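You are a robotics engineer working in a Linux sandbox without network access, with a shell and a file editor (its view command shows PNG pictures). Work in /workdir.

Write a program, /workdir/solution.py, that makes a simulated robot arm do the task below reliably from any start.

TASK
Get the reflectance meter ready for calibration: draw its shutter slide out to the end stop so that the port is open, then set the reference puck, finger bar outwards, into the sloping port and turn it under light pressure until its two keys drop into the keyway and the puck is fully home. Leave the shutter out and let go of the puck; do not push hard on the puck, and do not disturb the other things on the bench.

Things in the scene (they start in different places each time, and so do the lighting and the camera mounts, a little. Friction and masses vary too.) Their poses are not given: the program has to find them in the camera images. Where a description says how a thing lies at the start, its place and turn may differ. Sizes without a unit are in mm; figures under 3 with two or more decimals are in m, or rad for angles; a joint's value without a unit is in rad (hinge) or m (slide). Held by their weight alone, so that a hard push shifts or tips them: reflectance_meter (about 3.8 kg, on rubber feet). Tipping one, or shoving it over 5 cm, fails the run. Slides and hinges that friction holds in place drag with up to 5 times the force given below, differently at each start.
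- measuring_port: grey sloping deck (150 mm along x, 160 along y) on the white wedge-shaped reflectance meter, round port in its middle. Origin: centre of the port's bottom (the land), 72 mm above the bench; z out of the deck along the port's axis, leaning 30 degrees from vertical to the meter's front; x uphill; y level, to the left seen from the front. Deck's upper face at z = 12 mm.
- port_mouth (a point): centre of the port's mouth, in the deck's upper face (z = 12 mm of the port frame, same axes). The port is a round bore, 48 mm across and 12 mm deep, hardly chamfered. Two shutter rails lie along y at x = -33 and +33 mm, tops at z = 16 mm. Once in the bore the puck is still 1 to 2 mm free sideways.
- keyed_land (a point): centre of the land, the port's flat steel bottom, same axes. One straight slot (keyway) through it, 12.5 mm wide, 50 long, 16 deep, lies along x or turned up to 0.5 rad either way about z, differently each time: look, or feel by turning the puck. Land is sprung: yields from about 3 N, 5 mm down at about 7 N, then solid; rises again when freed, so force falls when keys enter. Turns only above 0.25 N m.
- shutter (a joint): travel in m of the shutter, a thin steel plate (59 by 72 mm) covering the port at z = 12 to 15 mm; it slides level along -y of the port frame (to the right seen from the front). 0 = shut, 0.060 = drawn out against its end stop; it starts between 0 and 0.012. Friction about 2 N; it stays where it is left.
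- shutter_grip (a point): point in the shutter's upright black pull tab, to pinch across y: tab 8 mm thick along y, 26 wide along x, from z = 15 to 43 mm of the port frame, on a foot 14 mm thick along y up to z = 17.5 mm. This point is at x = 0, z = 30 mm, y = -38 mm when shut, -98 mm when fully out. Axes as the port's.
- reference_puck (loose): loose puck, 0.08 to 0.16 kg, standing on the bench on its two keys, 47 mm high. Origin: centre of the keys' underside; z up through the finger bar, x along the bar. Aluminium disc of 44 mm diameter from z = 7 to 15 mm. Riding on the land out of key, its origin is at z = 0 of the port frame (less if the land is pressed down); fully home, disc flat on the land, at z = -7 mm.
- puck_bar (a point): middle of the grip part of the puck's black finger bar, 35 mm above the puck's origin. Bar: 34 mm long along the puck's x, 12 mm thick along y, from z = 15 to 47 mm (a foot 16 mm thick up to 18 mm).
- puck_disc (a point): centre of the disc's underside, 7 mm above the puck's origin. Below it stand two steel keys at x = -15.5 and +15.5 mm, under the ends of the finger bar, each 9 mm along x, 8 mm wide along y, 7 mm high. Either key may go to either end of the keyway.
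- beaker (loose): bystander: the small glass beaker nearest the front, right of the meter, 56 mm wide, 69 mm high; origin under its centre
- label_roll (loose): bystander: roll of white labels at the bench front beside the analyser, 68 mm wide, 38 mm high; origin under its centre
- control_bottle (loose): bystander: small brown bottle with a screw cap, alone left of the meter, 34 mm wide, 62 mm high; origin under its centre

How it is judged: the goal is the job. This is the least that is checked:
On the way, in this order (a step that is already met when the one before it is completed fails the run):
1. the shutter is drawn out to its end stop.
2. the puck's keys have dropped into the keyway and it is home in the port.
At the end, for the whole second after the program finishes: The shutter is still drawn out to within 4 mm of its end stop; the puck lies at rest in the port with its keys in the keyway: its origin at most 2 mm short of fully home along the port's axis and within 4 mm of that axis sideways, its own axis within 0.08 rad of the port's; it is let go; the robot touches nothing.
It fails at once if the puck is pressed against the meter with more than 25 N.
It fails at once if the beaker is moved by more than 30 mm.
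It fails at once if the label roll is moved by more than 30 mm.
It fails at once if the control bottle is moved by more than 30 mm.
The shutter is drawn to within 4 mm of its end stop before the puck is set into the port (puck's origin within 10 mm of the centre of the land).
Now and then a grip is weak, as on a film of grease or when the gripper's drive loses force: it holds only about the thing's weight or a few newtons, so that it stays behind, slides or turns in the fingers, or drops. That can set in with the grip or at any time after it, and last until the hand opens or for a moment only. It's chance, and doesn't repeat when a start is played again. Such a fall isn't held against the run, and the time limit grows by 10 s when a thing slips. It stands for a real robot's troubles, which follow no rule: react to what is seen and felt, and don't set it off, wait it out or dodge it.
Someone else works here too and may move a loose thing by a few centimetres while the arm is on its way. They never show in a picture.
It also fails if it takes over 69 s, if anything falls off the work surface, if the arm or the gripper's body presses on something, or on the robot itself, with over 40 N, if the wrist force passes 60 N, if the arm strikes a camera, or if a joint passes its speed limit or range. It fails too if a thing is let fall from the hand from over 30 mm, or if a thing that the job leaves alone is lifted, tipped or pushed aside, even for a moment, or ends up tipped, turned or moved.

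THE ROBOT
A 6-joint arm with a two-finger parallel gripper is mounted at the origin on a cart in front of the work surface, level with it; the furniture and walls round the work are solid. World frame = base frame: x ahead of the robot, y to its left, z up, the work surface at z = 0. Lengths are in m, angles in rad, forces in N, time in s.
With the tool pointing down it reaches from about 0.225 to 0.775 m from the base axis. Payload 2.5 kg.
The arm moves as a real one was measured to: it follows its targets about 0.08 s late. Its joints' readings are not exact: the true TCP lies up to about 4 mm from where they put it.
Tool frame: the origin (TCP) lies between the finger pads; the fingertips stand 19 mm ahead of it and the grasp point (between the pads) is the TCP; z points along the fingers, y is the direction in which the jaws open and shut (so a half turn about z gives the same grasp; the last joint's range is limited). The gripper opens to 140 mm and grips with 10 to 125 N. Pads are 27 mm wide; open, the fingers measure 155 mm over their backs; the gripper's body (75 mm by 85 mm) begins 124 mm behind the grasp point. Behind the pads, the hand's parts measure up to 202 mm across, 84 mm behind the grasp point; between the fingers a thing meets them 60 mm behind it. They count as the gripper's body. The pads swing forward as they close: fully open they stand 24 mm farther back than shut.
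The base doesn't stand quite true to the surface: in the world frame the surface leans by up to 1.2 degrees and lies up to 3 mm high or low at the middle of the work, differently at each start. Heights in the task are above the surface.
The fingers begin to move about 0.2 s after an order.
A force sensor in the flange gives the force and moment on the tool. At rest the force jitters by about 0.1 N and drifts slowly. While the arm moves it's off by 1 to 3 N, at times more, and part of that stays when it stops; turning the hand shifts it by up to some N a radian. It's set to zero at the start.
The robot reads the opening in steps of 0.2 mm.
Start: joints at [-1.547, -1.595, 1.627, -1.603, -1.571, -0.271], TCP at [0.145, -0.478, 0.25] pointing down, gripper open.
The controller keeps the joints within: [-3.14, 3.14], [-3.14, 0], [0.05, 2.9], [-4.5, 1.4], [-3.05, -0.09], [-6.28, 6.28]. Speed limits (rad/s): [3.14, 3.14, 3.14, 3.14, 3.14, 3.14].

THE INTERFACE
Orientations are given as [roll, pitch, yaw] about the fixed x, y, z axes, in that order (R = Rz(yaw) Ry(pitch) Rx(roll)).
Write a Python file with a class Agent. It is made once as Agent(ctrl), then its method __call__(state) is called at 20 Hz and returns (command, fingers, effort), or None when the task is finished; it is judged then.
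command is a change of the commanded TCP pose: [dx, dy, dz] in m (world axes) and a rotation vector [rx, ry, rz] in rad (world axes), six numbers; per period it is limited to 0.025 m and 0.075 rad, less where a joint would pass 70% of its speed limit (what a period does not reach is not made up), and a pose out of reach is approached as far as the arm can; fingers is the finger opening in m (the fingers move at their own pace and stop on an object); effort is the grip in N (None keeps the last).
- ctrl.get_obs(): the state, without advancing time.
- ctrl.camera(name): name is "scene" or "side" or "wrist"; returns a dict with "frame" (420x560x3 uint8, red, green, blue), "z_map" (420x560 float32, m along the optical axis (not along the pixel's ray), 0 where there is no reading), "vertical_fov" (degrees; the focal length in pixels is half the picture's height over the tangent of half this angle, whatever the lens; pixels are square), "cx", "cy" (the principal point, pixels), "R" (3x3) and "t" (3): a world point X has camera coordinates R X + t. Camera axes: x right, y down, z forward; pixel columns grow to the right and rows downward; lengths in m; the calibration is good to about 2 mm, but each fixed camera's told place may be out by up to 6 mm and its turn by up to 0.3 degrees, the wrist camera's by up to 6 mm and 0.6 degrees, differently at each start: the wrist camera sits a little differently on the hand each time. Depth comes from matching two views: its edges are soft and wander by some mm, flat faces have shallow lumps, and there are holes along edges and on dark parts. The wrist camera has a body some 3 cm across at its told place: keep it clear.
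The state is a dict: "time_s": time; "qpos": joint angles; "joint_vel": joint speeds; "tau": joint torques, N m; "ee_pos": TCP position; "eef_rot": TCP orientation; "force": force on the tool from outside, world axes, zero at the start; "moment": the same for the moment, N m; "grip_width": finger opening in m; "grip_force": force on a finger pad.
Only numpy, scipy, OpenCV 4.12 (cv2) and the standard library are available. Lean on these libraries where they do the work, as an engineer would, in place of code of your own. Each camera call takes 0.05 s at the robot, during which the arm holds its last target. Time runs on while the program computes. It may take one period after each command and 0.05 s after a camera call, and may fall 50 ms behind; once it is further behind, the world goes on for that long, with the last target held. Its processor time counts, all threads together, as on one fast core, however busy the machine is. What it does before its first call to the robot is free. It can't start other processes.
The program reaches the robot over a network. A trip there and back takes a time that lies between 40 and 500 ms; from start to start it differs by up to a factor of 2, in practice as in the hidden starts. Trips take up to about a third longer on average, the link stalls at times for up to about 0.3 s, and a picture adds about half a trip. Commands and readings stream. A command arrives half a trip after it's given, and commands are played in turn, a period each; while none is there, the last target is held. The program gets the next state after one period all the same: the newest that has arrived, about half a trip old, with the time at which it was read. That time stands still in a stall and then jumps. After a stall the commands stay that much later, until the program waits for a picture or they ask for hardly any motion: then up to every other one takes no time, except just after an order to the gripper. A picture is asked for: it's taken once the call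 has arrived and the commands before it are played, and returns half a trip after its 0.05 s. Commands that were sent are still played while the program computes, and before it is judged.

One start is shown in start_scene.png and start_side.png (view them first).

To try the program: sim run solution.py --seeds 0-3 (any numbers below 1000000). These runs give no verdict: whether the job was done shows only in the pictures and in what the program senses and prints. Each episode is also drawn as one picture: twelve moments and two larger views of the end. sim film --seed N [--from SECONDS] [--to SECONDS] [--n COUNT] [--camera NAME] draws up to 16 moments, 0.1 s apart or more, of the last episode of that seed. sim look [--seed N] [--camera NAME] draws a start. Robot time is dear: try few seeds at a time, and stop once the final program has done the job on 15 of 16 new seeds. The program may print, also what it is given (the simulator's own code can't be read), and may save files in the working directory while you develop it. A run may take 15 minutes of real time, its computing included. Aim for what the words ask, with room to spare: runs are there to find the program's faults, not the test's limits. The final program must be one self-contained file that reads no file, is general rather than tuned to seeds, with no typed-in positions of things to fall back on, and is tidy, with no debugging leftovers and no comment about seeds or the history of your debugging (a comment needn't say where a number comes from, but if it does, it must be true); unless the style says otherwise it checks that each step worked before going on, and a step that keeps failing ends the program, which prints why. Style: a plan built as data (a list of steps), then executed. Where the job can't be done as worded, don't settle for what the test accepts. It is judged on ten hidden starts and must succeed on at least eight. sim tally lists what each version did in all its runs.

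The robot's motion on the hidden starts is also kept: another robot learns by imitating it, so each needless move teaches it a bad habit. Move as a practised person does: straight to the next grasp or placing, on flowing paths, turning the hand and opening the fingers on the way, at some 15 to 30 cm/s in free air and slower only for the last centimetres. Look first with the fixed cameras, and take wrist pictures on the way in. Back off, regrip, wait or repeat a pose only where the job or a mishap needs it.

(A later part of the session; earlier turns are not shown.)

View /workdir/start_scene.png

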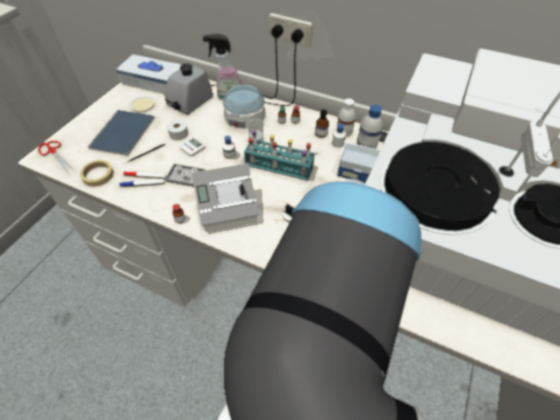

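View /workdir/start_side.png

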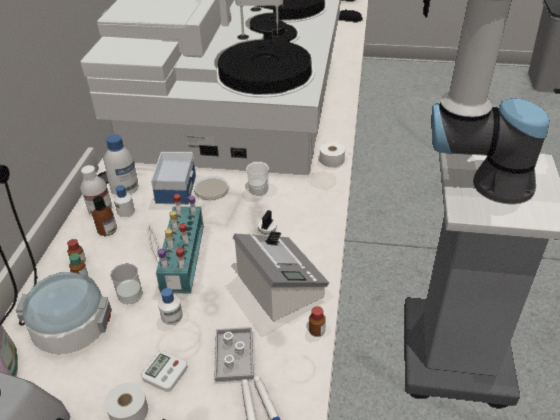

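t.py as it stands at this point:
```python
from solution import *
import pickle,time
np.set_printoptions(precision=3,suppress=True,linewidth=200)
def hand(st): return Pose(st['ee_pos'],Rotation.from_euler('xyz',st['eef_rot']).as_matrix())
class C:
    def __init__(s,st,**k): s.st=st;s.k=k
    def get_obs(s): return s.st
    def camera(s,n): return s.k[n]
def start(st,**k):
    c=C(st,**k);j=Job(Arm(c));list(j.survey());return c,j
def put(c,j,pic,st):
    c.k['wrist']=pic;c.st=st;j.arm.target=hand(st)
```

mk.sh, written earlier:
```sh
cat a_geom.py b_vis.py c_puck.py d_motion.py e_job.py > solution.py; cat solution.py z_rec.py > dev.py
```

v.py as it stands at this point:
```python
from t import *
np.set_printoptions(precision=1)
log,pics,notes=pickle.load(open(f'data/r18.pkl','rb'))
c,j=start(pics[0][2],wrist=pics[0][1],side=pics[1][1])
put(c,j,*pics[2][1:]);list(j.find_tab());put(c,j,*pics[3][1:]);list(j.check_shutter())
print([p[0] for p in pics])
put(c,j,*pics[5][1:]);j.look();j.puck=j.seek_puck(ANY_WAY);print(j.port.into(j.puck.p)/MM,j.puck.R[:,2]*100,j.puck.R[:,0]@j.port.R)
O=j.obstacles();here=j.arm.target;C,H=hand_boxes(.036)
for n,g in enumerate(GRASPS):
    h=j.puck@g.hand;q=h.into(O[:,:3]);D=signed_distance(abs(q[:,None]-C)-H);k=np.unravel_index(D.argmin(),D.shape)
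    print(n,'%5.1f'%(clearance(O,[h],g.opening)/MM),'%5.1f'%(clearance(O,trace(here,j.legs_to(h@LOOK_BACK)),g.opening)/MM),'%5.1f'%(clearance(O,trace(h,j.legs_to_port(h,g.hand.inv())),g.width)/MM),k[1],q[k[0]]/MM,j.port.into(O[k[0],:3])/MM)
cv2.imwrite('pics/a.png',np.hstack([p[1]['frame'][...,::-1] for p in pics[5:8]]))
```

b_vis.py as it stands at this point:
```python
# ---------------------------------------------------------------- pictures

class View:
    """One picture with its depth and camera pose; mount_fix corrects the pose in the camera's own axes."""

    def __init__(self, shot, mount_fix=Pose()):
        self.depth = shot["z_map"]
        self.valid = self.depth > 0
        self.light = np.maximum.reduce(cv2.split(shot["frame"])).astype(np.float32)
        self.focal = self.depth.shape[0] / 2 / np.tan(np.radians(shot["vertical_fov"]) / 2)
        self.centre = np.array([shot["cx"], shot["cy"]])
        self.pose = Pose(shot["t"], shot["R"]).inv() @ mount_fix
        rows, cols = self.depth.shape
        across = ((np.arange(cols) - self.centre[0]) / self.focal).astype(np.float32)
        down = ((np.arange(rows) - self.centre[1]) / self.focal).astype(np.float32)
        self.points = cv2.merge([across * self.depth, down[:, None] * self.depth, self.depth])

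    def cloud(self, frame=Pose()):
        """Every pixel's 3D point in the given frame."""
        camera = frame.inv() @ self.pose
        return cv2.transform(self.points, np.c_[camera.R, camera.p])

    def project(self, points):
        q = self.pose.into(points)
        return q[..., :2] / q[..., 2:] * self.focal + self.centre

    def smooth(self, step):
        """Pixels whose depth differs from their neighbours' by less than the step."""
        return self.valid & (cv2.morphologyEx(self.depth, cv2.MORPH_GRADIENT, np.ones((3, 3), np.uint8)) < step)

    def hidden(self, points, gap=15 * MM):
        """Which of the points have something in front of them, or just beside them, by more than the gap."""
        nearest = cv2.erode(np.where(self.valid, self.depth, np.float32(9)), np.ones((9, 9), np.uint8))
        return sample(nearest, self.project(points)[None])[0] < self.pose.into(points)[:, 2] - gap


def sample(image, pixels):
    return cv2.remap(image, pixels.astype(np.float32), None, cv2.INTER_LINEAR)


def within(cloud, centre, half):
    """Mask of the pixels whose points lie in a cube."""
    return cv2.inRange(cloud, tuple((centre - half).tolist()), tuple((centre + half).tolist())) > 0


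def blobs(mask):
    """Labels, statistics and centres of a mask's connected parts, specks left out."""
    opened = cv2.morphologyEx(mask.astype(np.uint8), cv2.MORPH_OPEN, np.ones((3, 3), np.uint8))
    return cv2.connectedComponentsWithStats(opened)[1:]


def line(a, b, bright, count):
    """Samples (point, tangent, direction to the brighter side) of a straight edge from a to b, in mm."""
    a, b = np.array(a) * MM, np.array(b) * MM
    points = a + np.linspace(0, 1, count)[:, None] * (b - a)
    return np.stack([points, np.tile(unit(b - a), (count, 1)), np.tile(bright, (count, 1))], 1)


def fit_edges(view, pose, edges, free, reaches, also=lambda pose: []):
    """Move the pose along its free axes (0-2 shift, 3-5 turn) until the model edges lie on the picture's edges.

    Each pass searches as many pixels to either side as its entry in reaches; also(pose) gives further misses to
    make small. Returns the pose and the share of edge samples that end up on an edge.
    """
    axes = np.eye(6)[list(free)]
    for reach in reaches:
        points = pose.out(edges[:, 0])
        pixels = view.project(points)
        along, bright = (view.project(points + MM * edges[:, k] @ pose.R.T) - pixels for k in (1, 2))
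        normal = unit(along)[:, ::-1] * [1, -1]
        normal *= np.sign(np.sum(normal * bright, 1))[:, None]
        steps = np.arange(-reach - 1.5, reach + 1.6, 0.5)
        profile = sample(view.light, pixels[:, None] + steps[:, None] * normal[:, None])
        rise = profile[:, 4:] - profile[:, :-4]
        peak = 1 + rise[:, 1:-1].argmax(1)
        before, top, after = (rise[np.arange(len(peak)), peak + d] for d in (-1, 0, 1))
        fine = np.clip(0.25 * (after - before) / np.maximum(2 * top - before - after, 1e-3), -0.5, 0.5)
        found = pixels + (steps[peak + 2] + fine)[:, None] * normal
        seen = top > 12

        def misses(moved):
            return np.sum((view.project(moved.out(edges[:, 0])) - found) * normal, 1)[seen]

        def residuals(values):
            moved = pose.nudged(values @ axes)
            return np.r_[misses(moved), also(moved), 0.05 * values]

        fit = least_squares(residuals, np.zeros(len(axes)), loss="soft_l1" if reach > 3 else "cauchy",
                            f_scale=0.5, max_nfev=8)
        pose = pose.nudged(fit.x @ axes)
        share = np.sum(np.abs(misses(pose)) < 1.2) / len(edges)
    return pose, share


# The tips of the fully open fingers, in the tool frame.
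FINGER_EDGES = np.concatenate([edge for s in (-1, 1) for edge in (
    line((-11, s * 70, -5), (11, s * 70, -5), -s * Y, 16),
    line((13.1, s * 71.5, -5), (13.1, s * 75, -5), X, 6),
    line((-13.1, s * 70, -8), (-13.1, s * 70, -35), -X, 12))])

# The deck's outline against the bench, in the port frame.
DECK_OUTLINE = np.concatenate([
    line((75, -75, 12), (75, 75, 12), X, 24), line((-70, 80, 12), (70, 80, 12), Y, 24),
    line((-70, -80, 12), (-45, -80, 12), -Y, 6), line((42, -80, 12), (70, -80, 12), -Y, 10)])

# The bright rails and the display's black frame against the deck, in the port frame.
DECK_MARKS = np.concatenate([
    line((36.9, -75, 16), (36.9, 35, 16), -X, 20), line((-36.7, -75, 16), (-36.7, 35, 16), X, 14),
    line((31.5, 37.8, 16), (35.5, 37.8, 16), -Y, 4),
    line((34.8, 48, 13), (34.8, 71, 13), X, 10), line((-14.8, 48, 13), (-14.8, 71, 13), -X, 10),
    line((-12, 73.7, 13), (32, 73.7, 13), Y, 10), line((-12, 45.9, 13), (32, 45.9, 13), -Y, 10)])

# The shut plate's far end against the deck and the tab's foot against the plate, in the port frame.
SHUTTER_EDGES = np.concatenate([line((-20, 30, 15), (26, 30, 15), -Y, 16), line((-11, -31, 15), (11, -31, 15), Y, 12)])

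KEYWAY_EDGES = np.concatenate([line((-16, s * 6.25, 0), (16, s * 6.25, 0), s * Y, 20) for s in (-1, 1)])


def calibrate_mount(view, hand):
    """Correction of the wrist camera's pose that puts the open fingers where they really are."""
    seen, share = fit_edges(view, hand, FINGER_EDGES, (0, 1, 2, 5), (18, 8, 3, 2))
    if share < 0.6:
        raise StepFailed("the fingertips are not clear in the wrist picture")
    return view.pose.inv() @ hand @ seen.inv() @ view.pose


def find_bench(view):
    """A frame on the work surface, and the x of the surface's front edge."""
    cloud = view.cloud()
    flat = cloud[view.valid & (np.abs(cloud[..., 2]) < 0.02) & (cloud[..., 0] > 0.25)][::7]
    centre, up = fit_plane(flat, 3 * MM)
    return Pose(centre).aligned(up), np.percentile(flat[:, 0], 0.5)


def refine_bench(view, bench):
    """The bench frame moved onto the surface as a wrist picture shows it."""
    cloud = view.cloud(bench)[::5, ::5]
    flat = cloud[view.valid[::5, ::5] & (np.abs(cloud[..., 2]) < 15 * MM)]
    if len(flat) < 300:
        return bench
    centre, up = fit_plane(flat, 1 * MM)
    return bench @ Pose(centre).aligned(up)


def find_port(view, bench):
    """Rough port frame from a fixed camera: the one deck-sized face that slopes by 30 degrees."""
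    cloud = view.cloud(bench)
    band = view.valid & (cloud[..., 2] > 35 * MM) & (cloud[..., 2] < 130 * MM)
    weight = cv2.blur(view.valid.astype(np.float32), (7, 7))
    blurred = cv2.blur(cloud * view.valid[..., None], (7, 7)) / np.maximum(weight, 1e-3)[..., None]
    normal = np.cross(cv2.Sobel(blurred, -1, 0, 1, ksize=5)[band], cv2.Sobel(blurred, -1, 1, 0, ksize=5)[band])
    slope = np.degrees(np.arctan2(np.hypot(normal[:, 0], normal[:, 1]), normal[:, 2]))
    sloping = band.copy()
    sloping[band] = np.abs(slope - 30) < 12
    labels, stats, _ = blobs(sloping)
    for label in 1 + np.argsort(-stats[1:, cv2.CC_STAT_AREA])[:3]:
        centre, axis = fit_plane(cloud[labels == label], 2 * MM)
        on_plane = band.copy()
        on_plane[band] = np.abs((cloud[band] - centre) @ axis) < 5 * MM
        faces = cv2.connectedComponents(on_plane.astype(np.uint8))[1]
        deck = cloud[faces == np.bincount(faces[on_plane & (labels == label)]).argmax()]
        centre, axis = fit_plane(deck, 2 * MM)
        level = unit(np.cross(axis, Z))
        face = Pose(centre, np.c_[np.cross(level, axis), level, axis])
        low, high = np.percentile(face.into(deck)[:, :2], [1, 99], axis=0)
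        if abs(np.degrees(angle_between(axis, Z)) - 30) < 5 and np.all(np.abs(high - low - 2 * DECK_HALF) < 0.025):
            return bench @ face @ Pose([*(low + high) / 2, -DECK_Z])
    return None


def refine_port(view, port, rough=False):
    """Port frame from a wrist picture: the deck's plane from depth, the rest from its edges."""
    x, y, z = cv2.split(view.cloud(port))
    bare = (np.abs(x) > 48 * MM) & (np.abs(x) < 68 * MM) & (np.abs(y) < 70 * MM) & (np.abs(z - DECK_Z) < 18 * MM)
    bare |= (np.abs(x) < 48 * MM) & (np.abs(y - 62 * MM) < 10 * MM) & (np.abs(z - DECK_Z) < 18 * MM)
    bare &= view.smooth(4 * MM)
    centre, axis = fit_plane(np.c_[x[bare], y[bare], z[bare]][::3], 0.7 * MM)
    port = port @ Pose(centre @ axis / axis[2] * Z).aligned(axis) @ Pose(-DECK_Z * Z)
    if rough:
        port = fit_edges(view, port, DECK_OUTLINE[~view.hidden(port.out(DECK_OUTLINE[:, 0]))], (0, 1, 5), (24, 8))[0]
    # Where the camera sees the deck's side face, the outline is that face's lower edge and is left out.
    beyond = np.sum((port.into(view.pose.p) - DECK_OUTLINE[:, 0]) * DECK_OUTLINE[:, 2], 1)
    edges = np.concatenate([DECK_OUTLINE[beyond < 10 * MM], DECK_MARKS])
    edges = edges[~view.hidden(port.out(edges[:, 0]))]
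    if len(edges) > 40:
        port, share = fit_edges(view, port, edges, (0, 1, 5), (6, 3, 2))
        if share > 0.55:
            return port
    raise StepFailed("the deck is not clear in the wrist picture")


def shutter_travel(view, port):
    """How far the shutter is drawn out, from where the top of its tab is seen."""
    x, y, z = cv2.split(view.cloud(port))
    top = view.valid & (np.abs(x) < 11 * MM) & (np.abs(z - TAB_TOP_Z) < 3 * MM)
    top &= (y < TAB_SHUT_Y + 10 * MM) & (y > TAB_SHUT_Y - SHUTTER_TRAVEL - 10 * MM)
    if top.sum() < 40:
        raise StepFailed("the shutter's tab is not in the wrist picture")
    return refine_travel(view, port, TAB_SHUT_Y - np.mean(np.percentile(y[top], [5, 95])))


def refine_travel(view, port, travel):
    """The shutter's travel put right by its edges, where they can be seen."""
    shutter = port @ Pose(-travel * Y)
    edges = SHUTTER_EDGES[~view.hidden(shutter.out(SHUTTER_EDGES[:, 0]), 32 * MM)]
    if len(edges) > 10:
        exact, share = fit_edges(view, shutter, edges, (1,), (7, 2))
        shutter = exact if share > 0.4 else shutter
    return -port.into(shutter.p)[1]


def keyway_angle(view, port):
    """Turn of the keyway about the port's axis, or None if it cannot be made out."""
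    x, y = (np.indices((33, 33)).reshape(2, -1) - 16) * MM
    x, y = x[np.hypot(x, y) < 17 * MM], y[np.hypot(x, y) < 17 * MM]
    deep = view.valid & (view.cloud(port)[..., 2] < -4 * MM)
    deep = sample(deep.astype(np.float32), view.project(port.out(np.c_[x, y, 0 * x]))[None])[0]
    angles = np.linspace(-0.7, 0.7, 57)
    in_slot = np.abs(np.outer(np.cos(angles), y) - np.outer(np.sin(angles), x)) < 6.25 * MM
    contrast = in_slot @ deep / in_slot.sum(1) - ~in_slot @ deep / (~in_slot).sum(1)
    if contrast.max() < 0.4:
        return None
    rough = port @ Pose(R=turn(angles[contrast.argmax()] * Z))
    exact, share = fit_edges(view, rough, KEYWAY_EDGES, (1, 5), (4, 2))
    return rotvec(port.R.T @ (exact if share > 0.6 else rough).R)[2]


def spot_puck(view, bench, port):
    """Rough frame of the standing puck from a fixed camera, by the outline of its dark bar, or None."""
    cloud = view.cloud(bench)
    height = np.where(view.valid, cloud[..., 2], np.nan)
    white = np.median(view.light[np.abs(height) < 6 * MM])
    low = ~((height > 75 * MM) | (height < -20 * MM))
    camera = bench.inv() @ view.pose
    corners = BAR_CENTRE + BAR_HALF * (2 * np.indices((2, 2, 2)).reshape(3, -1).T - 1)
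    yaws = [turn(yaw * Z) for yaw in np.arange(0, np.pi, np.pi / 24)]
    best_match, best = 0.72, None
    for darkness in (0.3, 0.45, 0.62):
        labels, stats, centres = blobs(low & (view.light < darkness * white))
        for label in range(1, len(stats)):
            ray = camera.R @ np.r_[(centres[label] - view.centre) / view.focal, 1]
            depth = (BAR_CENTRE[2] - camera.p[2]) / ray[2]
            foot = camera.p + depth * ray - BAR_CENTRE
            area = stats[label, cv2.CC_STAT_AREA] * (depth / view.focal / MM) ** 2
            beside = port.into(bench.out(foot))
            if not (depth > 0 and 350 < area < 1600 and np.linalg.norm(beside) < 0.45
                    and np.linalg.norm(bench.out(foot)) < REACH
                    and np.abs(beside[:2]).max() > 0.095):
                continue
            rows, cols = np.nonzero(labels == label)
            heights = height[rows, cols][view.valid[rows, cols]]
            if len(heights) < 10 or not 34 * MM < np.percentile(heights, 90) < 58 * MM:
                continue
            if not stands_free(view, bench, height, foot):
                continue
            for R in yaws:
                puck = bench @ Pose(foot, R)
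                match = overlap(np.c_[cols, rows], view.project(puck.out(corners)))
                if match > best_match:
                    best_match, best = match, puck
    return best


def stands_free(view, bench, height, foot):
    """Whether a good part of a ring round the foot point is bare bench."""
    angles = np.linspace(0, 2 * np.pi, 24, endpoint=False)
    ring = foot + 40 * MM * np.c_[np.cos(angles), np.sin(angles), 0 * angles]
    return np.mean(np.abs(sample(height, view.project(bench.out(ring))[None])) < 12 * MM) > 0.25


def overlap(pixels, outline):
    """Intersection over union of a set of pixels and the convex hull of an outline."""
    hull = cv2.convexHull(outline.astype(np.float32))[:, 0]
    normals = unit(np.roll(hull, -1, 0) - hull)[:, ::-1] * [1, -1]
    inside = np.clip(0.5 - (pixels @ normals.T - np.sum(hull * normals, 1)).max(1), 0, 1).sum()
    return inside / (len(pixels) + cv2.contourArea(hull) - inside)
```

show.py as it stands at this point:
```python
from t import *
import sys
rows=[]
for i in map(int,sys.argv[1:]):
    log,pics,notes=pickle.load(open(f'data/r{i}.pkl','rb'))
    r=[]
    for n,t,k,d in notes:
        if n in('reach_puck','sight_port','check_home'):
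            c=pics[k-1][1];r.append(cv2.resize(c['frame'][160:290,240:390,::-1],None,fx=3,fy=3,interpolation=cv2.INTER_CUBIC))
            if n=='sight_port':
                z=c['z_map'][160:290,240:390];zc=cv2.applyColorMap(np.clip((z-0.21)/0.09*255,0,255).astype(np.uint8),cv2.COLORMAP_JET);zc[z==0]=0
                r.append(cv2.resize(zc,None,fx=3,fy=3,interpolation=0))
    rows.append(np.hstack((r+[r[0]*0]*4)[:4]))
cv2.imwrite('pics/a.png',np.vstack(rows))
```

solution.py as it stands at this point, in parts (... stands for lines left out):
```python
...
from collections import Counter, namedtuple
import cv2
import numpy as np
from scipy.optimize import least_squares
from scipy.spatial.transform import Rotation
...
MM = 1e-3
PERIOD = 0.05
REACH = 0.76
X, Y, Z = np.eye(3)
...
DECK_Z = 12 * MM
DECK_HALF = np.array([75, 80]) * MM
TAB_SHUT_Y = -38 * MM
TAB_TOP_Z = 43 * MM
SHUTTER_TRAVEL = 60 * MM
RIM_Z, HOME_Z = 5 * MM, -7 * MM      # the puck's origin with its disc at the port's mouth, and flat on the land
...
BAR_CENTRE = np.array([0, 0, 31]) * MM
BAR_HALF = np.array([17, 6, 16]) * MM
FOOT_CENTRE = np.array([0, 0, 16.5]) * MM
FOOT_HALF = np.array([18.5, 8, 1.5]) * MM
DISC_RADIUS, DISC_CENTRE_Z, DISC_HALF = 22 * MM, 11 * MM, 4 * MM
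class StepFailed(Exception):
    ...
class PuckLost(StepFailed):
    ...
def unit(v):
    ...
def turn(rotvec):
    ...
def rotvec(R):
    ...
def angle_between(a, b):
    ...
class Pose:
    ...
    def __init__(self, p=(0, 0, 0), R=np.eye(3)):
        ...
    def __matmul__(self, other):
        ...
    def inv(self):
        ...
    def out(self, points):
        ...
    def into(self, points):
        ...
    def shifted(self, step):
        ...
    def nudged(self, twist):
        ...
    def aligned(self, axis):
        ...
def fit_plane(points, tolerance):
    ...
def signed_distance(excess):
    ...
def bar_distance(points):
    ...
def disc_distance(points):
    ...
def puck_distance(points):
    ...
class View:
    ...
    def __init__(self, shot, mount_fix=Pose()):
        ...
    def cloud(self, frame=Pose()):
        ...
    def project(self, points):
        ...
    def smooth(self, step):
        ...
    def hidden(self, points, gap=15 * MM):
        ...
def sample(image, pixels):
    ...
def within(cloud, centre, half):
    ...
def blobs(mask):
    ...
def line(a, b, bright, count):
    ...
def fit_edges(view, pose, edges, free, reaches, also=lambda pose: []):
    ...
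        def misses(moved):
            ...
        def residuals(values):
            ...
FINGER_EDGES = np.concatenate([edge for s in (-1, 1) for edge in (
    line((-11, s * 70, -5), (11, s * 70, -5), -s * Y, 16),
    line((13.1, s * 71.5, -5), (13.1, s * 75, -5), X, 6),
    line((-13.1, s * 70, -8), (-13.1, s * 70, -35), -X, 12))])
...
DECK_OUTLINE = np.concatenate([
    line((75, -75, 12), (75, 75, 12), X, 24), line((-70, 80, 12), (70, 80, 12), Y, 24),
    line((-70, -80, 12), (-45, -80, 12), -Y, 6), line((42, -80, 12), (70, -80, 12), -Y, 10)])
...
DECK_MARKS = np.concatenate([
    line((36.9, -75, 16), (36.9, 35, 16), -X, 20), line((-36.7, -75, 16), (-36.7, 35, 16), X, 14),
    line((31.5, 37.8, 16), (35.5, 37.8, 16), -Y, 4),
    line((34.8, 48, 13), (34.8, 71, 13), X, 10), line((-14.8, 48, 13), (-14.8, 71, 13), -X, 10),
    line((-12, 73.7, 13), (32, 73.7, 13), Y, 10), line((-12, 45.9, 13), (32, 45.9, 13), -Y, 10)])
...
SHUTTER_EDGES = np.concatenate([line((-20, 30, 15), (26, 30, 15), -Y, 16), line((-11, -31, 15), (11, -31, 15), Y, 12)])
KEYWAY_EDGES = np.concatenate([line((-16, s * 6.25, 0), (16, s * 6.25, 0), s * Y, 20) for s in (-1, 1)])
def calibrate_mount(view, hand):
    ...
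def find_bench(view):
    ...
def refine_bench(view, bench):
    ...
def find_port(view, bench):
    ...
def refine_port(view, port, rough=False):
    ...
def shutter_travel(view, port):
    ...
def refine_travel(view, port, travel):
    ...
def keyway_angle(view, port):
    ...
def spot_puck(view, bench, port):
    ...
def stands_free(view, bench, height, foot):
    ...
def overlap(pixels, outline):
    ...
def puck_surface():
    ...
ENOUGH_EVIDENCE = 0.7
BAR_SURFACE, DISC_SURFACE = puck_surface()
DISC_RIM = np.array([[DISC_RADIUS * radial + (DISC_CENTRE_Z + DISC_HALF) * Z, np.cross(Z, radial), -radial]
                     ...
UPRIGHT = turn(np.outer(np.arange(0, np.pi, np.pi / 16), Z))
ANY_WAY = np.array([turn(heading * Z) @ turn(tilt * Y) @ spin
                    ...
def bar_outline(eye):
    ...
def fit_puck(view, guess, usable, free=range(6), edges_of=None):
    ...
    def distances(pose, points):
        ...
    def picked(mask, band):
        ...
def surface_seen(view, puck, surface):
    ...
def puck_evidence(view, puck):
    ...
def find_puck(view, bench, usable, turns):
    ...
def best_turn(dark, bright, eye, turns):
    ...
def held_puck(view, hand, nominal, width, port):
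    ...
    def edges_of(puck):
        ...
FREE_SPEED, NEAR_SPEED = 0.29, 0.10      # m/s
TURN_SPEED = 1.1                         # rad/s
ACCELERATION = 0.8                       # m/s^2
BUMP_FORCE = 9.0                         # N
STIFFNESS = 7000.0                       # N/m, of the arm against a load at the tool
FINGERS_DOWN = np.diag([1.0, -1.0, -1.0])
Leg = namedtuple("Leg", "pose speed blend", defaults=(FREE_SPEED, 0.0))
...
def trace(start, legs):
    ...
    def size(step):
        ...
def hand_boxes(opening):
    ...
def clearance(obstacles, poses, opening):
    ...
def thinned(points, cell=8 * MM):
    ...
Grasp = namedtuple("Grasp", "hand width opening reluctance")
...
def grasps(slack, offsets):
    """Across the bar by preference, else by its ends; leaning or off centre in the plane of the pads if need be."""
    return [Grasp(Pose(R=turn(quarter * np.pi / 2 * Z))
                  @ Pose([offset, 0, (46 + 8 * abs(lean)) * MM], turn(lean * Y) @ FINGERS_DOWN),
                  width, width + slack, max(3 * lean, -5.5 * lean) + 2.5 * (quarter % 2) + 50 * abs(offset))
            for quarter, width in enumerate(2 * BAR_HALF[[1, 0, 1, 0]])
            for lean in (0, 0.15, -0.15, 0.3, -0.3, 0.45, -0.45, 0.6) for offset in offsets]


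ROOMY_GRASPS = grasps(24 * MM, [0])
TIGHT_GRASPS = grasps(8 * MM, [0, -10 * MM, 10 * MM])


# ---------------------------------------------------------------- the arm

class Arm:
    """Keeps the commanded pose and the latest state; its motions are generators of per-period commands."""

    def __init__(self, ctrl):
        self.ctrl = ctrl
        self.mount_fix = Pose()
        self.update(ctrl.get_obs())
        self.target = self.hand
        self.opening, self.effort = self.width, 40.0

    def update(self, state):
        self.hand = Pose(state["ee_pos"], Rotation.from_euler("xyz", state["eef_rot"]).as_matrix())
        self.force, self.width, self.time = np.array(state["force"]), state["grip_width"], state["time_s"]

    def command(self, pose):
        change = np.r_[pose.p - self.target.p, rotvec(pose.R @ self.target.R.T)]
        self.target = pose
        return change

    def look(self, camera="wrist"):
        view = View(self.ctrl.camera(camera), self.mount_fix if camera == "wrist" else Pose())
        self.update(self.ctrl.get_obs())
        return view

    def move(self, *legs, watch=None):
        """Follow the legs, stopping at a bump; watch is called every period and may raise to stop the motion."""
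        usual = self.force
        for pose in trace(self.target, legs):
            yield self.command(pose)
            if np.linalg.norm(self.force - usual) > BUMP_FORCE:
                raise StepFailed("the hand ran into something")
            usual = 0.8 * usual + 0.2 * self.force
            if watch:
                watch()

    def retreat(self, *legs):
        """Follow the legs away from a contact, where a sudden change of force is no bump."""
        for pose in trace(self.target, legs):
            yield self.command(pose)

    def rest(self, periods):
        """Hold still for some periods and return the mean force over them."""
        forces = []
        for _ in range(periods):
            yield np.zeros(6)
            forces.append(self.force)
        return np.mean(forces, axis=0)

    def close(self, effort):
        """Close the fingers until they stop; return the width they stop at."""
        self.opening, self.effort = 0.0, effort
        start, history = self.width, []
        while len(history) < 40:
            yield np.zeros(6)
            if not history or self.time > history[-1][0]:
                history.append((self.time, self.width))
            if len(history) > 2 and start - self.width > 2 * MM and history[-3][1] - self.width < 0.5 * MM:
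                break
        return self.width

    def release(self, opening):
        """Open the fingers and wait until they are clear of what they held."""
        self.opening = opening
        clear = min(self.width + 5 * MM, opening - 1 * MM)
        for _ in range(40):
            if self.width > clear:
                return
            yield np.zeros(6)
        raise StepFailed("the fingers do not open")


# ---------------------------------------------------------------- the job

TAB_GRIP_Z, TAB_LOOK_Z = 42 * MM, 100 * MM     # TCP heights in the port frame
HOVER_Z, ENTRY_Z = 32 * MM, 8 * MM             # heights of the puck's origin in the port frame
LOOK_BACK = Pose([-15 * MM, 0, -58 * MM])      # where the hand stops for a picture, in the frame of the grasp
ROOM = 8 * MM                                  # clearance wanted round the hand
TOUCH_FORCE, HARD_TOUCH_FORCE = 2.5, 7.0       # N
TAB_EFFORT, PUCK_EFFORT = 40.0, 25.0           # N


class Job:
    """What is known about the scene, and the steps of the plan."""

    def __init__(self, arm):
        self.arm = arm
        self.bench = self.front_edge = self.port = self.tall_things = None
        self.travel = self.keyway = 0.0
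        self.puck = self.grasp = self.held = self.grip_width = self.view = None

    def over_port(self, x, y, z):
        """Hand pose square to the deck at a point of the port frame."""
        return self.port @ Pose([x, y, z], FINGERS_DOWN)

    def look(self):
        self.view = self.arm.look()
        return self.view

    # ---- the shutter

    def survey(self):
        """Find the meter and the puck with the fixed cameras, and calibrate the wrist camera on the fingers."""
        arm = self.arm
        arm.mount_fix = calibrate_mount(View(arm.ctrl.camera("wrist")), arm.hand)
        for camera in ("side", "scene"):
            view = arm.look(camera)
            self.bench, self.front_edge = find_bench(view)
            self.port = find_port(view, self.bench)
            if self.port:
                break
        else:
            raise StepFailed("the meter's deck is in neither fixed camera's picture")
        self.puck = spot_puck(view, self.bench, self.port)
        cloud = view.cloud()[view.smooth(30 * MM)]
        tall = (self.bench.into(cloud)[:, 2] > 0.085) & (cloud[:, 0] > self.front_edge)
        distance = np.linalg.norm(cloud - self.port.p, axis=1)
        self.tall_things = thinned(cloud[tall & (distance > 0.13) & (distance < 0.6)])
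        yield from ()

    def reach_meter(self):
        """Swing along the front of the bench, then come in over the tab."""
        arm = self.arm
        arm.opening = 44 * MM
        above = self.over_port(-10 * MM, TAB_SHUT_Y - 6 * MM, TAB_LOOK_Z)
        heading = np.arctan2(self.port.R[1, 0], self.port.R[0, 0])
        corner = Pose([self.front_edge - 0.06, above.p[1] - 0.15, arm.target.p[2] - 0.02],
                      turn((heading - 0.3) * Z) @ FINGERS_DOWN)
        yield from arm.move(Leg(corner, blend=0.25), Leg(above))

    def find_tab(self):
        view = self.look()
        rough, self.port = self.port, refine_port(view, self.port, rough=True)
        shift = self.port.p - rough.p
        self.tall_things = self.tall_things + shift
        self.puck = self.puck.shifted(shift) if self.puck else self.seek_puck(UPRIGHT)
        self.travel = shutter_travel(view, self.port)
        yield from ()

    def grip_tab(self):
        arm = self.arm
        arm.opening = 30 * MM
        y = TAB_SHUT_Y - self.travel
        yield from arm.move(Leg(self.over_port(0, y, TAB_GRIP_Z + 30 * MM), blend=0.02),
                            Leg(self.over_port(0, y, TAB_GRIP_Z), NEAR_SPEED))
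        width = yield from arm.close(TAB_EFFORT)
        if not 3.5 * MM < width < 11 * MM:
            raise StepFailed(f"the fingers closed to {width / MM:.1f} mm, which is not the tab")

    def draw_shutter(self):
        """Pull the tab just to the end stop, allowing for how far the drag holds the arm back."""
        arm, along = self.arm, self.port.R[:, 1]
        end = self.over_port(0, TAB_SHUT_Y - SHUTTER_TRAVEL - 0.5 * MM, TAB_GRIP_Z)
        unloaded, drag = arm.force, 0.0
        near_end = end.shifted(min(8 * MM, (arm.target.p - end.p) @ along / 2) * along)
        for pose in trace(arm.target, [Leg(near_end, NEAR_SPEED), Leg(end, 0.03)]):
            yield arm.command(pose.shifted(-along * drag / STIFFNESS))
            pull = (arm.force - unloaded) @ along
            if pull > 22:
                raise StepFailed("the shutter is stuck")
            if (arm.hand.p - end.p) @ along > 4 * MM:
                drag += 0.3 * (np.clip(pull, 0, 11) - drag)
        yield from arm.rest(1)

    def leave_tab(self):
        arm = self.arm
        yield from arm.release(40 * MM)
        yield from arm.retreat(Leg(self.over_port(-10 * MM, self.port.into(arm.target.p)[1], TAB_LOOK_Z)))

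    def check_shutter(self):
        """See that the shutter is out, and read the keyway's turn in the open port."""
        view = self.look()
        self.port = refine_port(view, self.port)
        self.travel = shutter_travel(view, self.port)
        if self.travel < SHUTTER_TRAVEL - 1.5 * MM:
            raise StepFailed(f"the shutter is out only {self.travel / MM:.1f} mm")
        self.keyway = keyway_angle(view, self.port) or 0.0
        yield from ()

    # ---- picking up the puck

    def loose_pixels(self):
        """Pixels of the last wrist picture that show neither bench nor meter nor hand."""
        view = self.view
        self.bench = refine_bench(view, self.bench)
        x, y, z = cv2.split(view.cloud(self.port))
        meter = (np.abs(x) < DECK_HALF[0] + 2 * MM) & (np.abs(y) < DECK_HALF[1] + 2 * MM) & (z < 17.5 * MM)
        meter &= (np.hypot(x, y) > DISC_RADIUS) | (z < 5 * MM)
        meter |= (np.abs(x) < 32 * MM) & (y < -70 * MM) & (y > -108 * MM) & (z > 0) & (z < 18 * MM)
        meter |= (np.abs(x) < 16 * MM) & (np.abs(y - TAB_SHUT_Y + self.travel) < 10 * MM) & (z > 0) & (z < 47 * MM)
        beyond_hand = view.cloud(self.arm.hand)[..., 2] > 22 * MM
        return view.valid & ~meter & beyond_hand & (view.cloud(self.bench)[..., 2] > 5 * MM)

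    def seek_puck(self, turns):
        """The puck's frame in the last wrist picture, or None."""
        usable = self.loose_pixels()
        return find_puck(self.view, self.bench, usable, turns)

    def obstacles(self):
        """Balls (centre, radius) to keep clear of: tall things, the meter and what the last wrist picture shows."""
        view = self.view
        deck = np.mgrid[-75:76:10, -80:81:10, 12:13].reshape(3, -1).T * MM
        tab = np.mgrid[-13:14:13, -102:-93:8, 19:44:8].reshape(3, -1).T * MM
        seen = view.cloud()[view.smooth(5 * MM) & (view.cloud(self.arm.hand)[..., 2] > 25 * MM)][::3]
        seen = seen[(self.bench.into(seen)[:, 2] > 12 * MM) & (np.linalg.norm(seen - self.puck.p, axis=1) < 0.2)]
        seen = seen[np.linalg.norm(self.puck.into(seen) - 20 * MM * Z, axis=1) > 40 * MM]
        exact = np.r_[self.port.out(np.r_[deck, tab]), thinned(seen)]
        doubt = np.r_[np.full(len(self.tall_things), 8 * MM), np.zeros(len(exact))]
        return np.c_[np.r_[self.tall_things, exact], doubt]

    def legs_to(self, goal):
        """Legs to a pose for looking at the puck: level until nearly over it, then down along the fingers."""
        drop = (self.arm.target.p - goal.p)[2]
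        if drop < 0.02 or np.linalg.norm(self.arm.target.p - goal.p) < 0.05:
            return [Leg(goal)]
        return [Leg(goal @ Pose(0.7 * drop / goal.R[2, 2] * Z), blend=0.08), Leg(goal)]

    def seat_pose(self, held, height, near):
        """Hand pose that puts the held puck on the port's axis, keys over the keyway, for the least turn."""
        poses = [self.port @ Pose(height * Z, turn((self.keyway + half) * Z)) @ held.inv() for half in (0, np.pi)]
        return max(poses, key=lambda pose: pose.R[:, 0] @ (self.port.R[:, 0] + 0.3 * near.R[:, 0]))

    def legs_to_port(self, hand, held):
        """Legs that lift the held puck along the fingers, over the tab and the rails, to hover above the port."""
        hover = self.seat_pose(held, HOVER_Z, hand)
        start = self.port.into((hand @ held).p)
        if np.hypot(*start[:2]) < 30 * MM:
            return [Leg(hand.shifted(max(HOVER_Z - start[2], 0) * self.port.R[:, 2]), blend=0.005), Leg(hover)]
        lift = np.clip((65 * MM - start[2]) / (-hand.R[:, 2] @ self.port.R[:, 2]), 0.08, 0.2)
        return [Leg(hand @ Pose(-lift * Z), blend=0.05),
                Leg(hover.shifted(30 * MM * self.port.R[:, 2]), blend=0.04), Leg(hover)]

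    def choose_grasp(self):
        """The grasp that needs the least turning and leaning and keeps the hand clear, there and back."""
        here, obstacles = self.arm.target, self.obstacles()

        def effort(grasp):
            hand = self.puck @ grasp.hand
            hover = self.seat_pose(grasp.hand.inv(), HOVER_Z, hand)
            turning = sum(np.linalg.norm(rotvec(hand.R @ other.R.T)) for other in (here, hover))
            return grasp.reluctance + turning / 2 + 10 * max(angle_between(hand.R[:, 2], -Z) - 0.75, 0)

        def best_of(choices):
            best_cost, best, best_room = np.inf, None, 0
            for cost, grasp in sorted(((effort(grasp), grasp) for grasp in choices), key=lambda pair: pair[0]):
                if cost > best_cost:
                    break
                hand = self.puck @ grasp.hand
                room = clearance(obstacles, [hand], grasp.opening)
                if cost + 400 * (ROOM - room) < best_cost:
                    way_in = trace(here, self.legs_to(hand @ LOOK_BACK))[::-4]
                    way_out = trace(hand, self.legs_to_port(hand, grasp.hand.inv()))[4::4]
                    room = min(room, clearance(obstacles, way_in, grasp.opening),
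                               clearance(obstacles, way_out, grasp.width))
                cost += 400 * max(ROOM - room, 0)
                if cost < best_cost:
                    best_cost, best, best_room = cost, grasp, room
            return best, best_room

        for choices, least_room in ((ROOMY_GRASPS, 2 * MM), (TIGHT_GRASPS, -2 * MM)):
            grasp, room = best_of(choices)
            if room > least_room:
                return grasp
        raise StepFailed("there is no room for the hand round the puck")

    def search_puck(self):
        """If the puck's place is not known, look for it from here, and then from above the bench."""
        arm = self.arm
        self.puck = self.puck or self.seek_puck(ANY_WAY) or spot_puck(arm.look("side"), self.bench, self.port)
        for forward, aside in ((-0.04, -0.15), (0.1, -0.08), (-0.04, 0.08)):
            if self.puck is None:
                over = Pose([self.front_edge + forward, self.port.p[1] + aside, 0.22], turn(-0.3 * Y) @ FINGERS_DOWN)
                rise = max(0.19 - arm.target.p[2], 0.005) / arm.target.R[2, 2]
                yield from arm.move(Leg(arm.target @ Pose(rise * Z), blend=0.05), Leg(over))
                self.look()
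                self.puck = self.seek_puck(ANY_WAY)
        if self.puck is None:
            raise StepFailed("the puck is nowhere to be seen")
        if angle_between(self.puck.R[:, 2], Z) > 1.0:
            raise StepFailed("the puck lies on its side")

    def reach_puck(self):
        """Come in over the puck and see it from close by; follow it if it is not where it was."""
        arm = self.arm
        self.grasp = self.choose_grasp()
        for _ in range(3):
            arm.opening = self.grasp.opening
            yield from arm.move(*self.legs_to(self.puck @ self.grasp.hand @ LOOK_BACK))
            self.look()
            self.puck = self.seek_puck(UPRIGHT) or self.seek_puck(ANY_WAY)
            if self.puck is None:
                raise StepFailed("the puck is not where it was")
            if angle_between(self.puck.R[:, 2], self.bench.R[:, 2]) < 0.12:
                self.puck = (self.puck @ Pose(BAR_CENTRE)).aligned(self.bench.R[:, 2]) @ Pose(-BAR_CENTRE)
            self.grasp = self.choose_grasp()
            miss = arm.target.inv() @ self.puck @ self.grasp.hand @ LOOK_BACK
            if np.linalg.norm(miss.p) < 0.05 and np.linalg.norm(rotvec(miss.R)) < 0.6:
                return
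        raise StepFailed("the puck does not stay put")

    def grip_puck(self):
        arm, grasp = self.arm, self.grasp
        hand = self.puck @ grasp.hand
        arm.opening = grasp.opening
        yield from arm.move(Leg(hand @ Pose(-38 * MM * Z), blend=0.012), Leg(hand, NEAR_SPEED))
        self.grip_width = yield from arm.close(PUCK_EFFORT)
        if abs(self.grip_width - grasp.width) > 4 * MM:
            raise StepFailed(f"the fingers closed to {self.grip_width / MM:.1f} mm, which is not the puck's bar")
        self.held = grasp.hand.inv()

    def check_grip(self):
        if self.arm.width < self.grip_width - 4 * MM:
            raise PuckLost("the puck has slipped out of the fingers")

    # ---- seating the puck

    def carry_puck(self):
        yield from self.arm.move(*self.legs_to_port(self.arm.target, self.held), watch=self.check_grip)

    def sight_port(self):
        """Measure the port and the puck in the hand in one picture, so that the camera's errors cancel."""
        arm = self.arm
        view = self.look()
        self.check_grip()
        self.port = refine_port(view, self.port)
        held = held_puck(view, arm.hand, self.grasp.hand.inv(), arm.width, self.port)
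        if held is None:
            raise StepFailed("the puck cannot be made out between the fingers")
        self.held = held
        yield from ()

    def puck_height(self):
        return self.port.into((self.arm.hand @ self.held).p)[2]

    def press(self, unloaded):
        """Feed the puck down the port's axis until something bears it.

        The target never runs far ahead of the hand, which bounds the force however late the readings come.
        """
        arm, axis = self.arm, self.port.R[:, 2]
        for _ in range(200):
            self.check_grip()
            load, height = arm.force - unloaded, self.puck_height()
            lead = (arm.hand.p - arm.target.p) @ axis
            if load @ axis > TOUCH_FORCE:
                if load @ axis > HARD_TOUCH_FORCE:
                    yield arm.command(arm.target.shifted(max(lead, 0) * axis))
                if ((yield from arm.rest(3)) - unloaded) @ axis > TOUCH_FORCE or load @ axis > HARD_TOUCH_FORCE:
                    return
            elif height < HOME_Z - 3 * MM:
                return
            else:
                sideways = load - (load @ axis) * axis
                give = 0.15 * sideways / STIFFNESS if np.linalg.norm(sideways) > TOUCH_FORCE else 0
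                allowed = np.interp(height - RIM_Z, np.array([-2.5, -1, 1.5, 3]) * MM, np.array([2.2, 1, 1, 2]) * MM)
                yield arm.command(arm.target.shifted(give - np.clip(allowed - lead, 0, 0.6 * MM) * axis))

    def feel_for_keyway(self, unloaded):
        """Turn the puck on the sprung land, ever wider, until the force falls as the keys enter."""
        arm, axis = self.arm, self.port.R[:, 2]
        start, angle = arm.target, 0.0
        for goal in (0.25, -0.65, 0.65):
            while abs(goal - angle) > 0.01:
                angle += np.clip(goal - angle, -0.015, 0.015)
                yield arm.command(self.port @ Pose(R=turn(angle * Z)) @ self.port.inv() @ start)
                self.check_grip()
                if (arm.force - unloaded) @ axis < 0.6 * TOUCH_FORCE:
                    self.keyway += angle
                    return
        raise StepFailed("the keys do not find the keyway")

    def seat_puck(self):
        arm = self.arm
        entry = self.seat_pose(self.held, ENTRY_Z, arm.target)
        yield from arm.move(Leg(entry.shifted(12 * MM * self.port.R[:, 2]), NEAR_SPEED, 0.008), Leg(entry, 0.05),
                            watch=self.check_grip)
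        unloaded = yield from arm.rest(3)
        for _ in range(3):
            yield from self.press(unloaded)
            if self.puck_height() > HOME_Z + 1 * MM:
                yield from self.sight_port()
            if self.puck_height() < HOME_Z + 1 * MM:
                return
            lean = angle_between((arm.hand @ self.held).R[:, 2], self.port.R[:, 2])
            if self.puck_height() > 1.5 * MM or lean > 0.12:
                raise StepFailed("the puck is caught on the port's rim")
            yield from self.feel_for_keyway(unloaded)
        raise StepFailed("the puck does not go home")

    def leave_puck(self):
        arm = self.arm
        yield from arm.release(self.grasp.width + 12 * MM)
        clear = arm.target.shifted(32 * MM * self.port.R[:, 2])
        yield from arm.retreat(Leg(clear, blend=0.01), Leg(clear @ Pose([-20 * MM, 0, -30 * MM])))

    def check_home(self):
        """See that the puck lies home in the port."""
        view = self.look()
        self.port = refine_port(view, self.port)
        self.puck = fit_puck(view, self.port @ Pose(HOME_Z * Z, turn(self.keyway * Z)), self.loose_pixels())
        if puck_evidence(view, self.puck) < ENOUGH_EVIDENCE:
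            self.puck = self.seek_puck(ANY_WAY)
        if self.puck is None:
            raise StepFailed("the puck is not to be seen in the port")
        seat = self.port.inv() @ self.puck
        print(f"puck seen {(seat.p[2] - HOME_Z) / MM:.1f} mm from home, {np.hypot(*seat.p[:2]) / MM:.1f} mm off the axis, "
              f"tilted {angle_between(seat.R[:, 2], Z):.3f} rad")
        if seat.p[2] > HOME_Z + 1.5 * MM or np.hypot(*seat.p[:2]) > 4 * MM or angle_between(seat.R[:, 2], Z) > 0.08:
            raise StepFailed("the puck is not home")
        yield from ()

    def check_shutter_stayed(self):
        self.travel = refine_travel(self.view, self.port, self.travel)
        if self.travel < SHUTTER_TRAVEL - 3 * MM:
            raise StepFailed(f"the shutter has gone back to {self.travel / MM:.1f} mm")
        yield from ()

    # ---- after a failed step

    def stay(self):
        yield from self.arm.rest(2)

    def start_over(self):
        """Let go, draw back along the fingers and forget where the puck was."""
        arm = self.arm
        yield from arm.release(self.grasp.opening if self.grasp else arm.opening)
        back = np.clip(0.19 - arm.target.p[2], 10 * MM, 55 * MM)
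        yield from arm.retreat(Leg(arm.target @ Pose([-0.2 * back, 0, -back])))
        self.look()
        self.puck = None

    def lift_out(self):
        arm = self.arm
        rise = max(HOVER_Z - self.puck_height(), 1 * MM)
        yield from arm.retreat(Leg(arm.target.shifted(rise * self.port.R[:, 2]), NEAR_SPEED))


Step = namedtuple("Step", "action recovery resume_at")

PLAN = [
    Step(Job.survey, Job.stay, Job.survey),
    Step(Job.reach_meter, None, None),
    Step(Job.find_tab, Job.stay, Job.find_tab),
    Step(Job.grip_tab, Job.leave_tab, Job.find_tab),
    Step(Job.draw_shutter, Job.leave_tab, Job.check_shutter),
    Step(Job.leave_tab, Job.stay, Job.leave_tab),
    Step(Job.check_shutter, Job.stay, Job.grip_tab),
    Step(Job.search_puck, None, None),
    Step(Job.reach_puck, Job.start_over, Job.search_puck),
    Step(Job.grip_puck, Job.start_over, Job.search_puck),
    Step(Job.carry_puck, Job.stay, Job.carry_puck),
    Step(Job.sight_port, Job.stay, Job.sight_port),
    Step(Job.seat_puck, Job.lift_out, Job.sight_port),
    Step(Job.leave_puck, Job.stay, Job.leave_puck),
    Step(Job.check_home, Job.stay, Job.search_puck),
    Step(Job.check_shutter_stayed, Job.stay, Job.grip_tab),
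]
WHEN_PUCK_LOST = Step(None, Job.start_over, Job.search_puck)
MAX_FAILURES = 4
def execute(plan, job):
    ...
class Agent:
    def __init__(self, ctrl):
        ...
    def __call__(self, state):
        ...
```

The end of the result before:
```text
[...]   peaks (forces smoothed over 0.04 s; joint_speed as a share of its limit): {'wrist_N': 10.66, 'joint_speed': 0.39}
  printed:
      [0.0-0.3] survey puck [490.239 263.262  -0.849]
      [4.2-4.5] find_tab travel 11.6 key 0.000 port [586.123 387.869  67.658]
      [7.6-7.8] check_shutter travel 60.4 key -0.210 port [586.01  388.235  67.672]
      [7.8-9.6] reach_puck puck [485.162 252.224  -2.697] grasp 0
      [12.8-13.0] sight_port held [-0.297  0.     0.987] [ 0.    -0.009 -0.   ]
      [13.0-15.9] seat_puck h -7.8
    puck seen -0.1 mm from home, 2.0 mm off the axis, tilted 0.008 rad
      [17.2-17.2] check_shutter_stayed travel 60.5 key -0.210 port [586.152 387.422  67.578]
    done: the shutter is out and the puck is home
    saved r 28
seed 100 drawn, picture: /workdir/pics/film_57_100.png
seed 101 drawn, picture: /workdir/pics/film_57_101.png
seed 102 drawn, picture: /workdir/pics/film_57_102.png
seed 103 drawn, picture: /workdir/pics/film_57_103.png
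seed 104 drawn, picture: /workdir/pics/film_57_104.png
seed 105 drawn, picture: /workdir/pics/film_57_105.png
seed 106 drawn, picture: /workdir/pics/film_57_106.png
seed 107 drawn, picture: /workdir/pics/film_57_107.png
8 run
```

```bash
cd /workdir; cat > v.py <<'E'
from t import *
import solution as S
np.set_printoptions(precision=2)
log,pics,notes=pickle.load(open(f'data/r22.pkl','rb'))
c,j=start(pics[0][2],wrist=pics[0][1],side=pics[1][1])
put(c,j,*pics[2][1:])
old=S.fit_edges;ims=[]
def fe(v,p,e,*a):
    r=old(v,p,e,*a);print(p.into(r[0].p)/MM,rotvec(p.R.T@r[0].R),r[1],len(e))
    im=cv2.resize(pics[2][1]['frame'][80:340,100:430,::-1],None,fx=2.5,fy=2.5).copy()
    for P,col in((p,(255,0,0)),(r[0],(0,0,255))):
        for q in v.project(P.out(e[:,0])): cv2.circle(im,tuple(((q-[100,80]+.5)*2.5).astype(int).tolist()),2,col,-1)
    ims.append(im);return r
S.fit_edges=fe
try:list(j.find_tab())
except Exception as e:print(e)
cv2.imwrite('pics/a.png',np.hstack(ims))
E
python3 v.py
```

View /workdir/pics/a.png

```text
[ 3.88 -1.8  -0.  ] [ 0.  0. -0.] 0.6166666666666667 60
[-1.52  0.01 -0.  ] [-0. -0. -0.] 0.49624060150375937 133
the deck is not clear in the wrist picture
```

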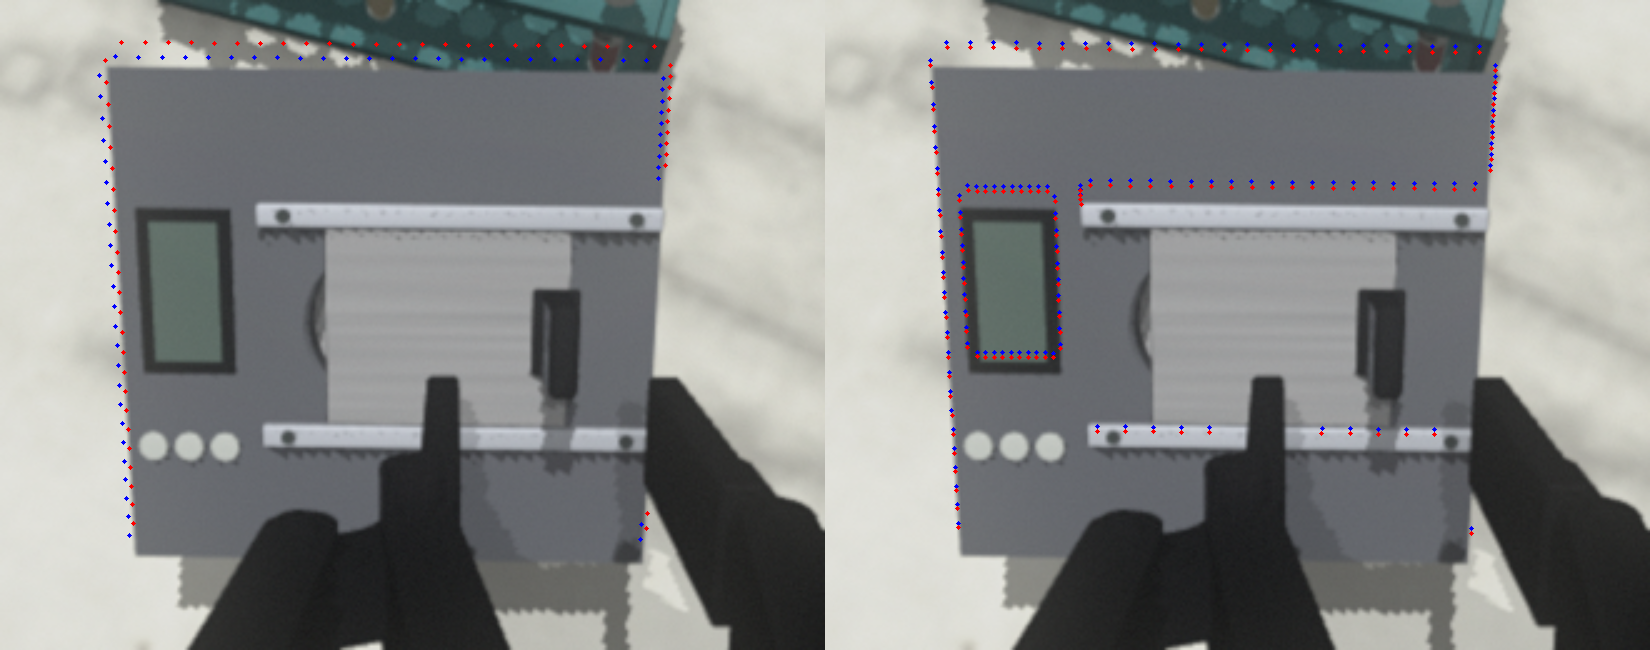

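```bash
cd /workdir; python3 - <<'E'
s=open('b_vis.py').read()
s=s.replace('''        port = fit_edges(view, port, DECK_OUTLINE[~view.hidden(port.out(DECK_OUTLINE[:, 0]))], (0, 1, 5), (24, 8))[0]
''','''        port = port @ deck_offset(view, port)
''')
s=s.replace('''def refine_port(''','''def deck_offset(view, port):
    """Shift and turn in the deck's plane that bring the port frame onto the uphill end of the deck, from depth."""
    x, y, z = cv2.split(view.cloud(port))
    labels, stats, _ = blobs(view.valid & (np.abs(z - DECK_Z - 1 * MM) < 5 * MM) & (np.abs(x - 60 * MM) < 45 * MM))
    if len(stats) < 2:
        raise StepFailed("the deck is not in the wrist picture")
    end = labels == 1 + stats[1:, cv2.CC_STAT_AREA].argmax()
    points = np.c_[x[end], y[end], 0 * z[end]][::2]
    square = max((turn(angle * Z) for angle in np.linspace(-0.12, 0.12, 25)),
                 key=lambda R: -np.percentile(points @ R[:, 0], 99.7) + np.mean(points @ R[:, 0]))
    points = points @ square
    top = np.percentile(points[:, 0], 99.3)
    sides = np.percentile(points[points[:, 0] > top - 30 * MM, 1], [0.5, 99.5])
    return Pose(square @ [top - DECK_HALF[0], sides.mean(), 0], square)


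def refine_port(''')
s=s.replace("key=lambda R: -np.percentile(points @ R[:, 0], 99.7) + np.mean(points @ R[:, 0]))","key=lambda R: np.percentile(points @ R[:, 0], 99.7) - np.mean(points @ R[:, 0]))").replace("square = max(","square = min(")
open('b_vis.py','w').write(s)
E
sh mk.sh; cat > v.py <<'E'
from t import *
import solution as S,glob
np.set_printoptions(precision=2)
old=S.fit_edges;last=[]
def fe(v,p,e,*a):
    r=old(v,p,e,*a);last[:]=[p.into(r[0].p)[:2]/MM,rotvec(p.R.T@r[0].R)[2],r[1],len(e)];return r
S.fit_edges=fe
rng=np.random.default_rng(0)
for i in [2,3,4]+list(range(7,30)):
    log,pics,notes=pickle.load(open(f'data/r{i}.pkl','rb'))
    c,j=start(pics[0][2],wrist=pics[0][1],side=pics[1][1]);v=View(pics[2][1],j.arm.mount_fix)
    t=time.process_time();P=refine_port(v,j.port,True);t=time.process_time()-t;o='%d %s %.3f %.2f %d t%.2f'%(i,*last,t)
    w=0
    for k in range(6):
        try: w=max(w,np.linalg.norm(refine_port(v,P.nudged(rng.uniform(-1,1,6)*[15,15,10,3,3,7]),True).p-P.p)/MM)
        except StepFailed: w=99
    o+=' worst %.2f |'%w
    for n,t,k,d in notes:
        if n in('check_shutter','sight_port','check_home'):
            refine_port(View(pics[k-1][1],j.arm.mount_fix),Pose(*d['port']).nudged(rng.uniform(-1,1,6)*[2,2,2,1,1,1]));o+=' %.2f/%d'%(last[2],last[3])
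    print(o)
E
OMP_NUM_THREADS=1 python3 v.py
```

```text
2 [ 1.99 -0.78] 0.004 0.98 132 t0.02 worst 0.09 | 0.98/135 0.99/113 0.98/123
3 [ 2.08 -0.22] 0.001 0.98 130 t0.02 worst 0.12 | 0.94/135 0.98/123 0.97/128
4 [ 1.78 -0.28] 0.001 1.00 131 t0.02 worst 0.09 | 1.00/133 0.85/106 0.84/109
7 [ 1.51 -0.88] 0.007 0.84 136 t0.01 worst 0.08 | 0.89/134 0.81/124 0.89/97 0.84/129
8 [ 2.1  -0.47] 0.007 0.97 132 t0.02 worst 0.07 | 0.97/133 0.89/126 0.91/126 0.93/127
9 [ 1.92 -0.06] 0.000 0.88 130 t0.02 worst 0.13 | 0.91/133 0.84/125 0.83/127
10 [ 1.5  -0.39] -0.001 0.97 130 t0.02 worst 0.17 | 0.98/133 0.99/128 0.98/132
11 [ 2.23 -0.46] 0.006 1.00 134 t0.01 worst 0.10 | 1.00/134 0.98/126 0.99/130
12 [ 1.98 -0.01] -0.004 0.99 133 t0.02 worst 0.16 | 0.95/133 0.99/126 0.99/130
13 [ 1.95 -0.72] 0.004 0.98 132 t0.02 worst 0.07 | 0.90/133 0.93/111 0.98/116
14 [ 1.97 -0.27] 0.006 0.86 132 t0.02 worst 0.07 | 0.93/133 0.81/114 0.80/125
15 [1.95 0.27] -0.008 0.98 130 t0.02 worst 0.08 | 0.95/132 1.00/112 1.00/113
16 [ 1.9  -0.63] 0.000 1.00 131 t0.02 worst 0.09 | 1.00/134 0.82/122 0.79/129
17 [ 1.51 -0.88] 0.007 0.84 136 t0.02 worst 0.03 | 0.89/133 0.83/115 0.83/131
18 [ 2.1  -0.47] 0.007 0.97 132 t0.02 worst 0.07 | 0.97/133
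19 [ 1.98 -0.01] -0.004 0.99 133 t0.02 worst 0.14 | 0.96/134 0.99/124 0.99/127 0.98/133
20 [ 1.48 -0.14] -0.001 0.97 130 t0.02 worst 0.12 | 0.98/133 0.97/130
21 [ 2.1  -0.47] 0.007 0.97 132 t0.02 worst 0.09 | 0.97/133 1.00/112 1.00/117
22 [ 2.32 -0.6 ] 0.007 0.91 134 t0.02 worst 0.07 |
23 [ 2.16 -0.5 ] 0.001 0.97 136 t0.02 worst 0.07 | 0.90/133 0.97/126 0.95/128
24 [ 2.1  -0.77] 0.002 0.99 130 t0.02 worst 0.12 | 1.00/133 1.00/129 0.97/133
25 [ 1.96 -0.23] -0.005 1.00 132 t0.02 worst 0.11 | 0.95/134 0.98/124 0.90/136
26 [ 2.01 -0.14] -0.003 1.00 130 t0.02 worst 0.15 | 0.97/133 1.00/125 1.00/136
27 [ 1.99 -0.22] -0.002 0.88 134 t0.02 worst 0.09 | 0.92/133 0.96/105 0.92/112
28 [ 1.73 -0.04] 0.002 0.83 131 t0.02 worst 0.08 | 0.83/133 0.83/125 0.83/133
29 [ 2.01 -0.31] 0.002 0.85 132 t0.02 worst 0.07 | 0.87/133 0.80/122 0.82/127
```

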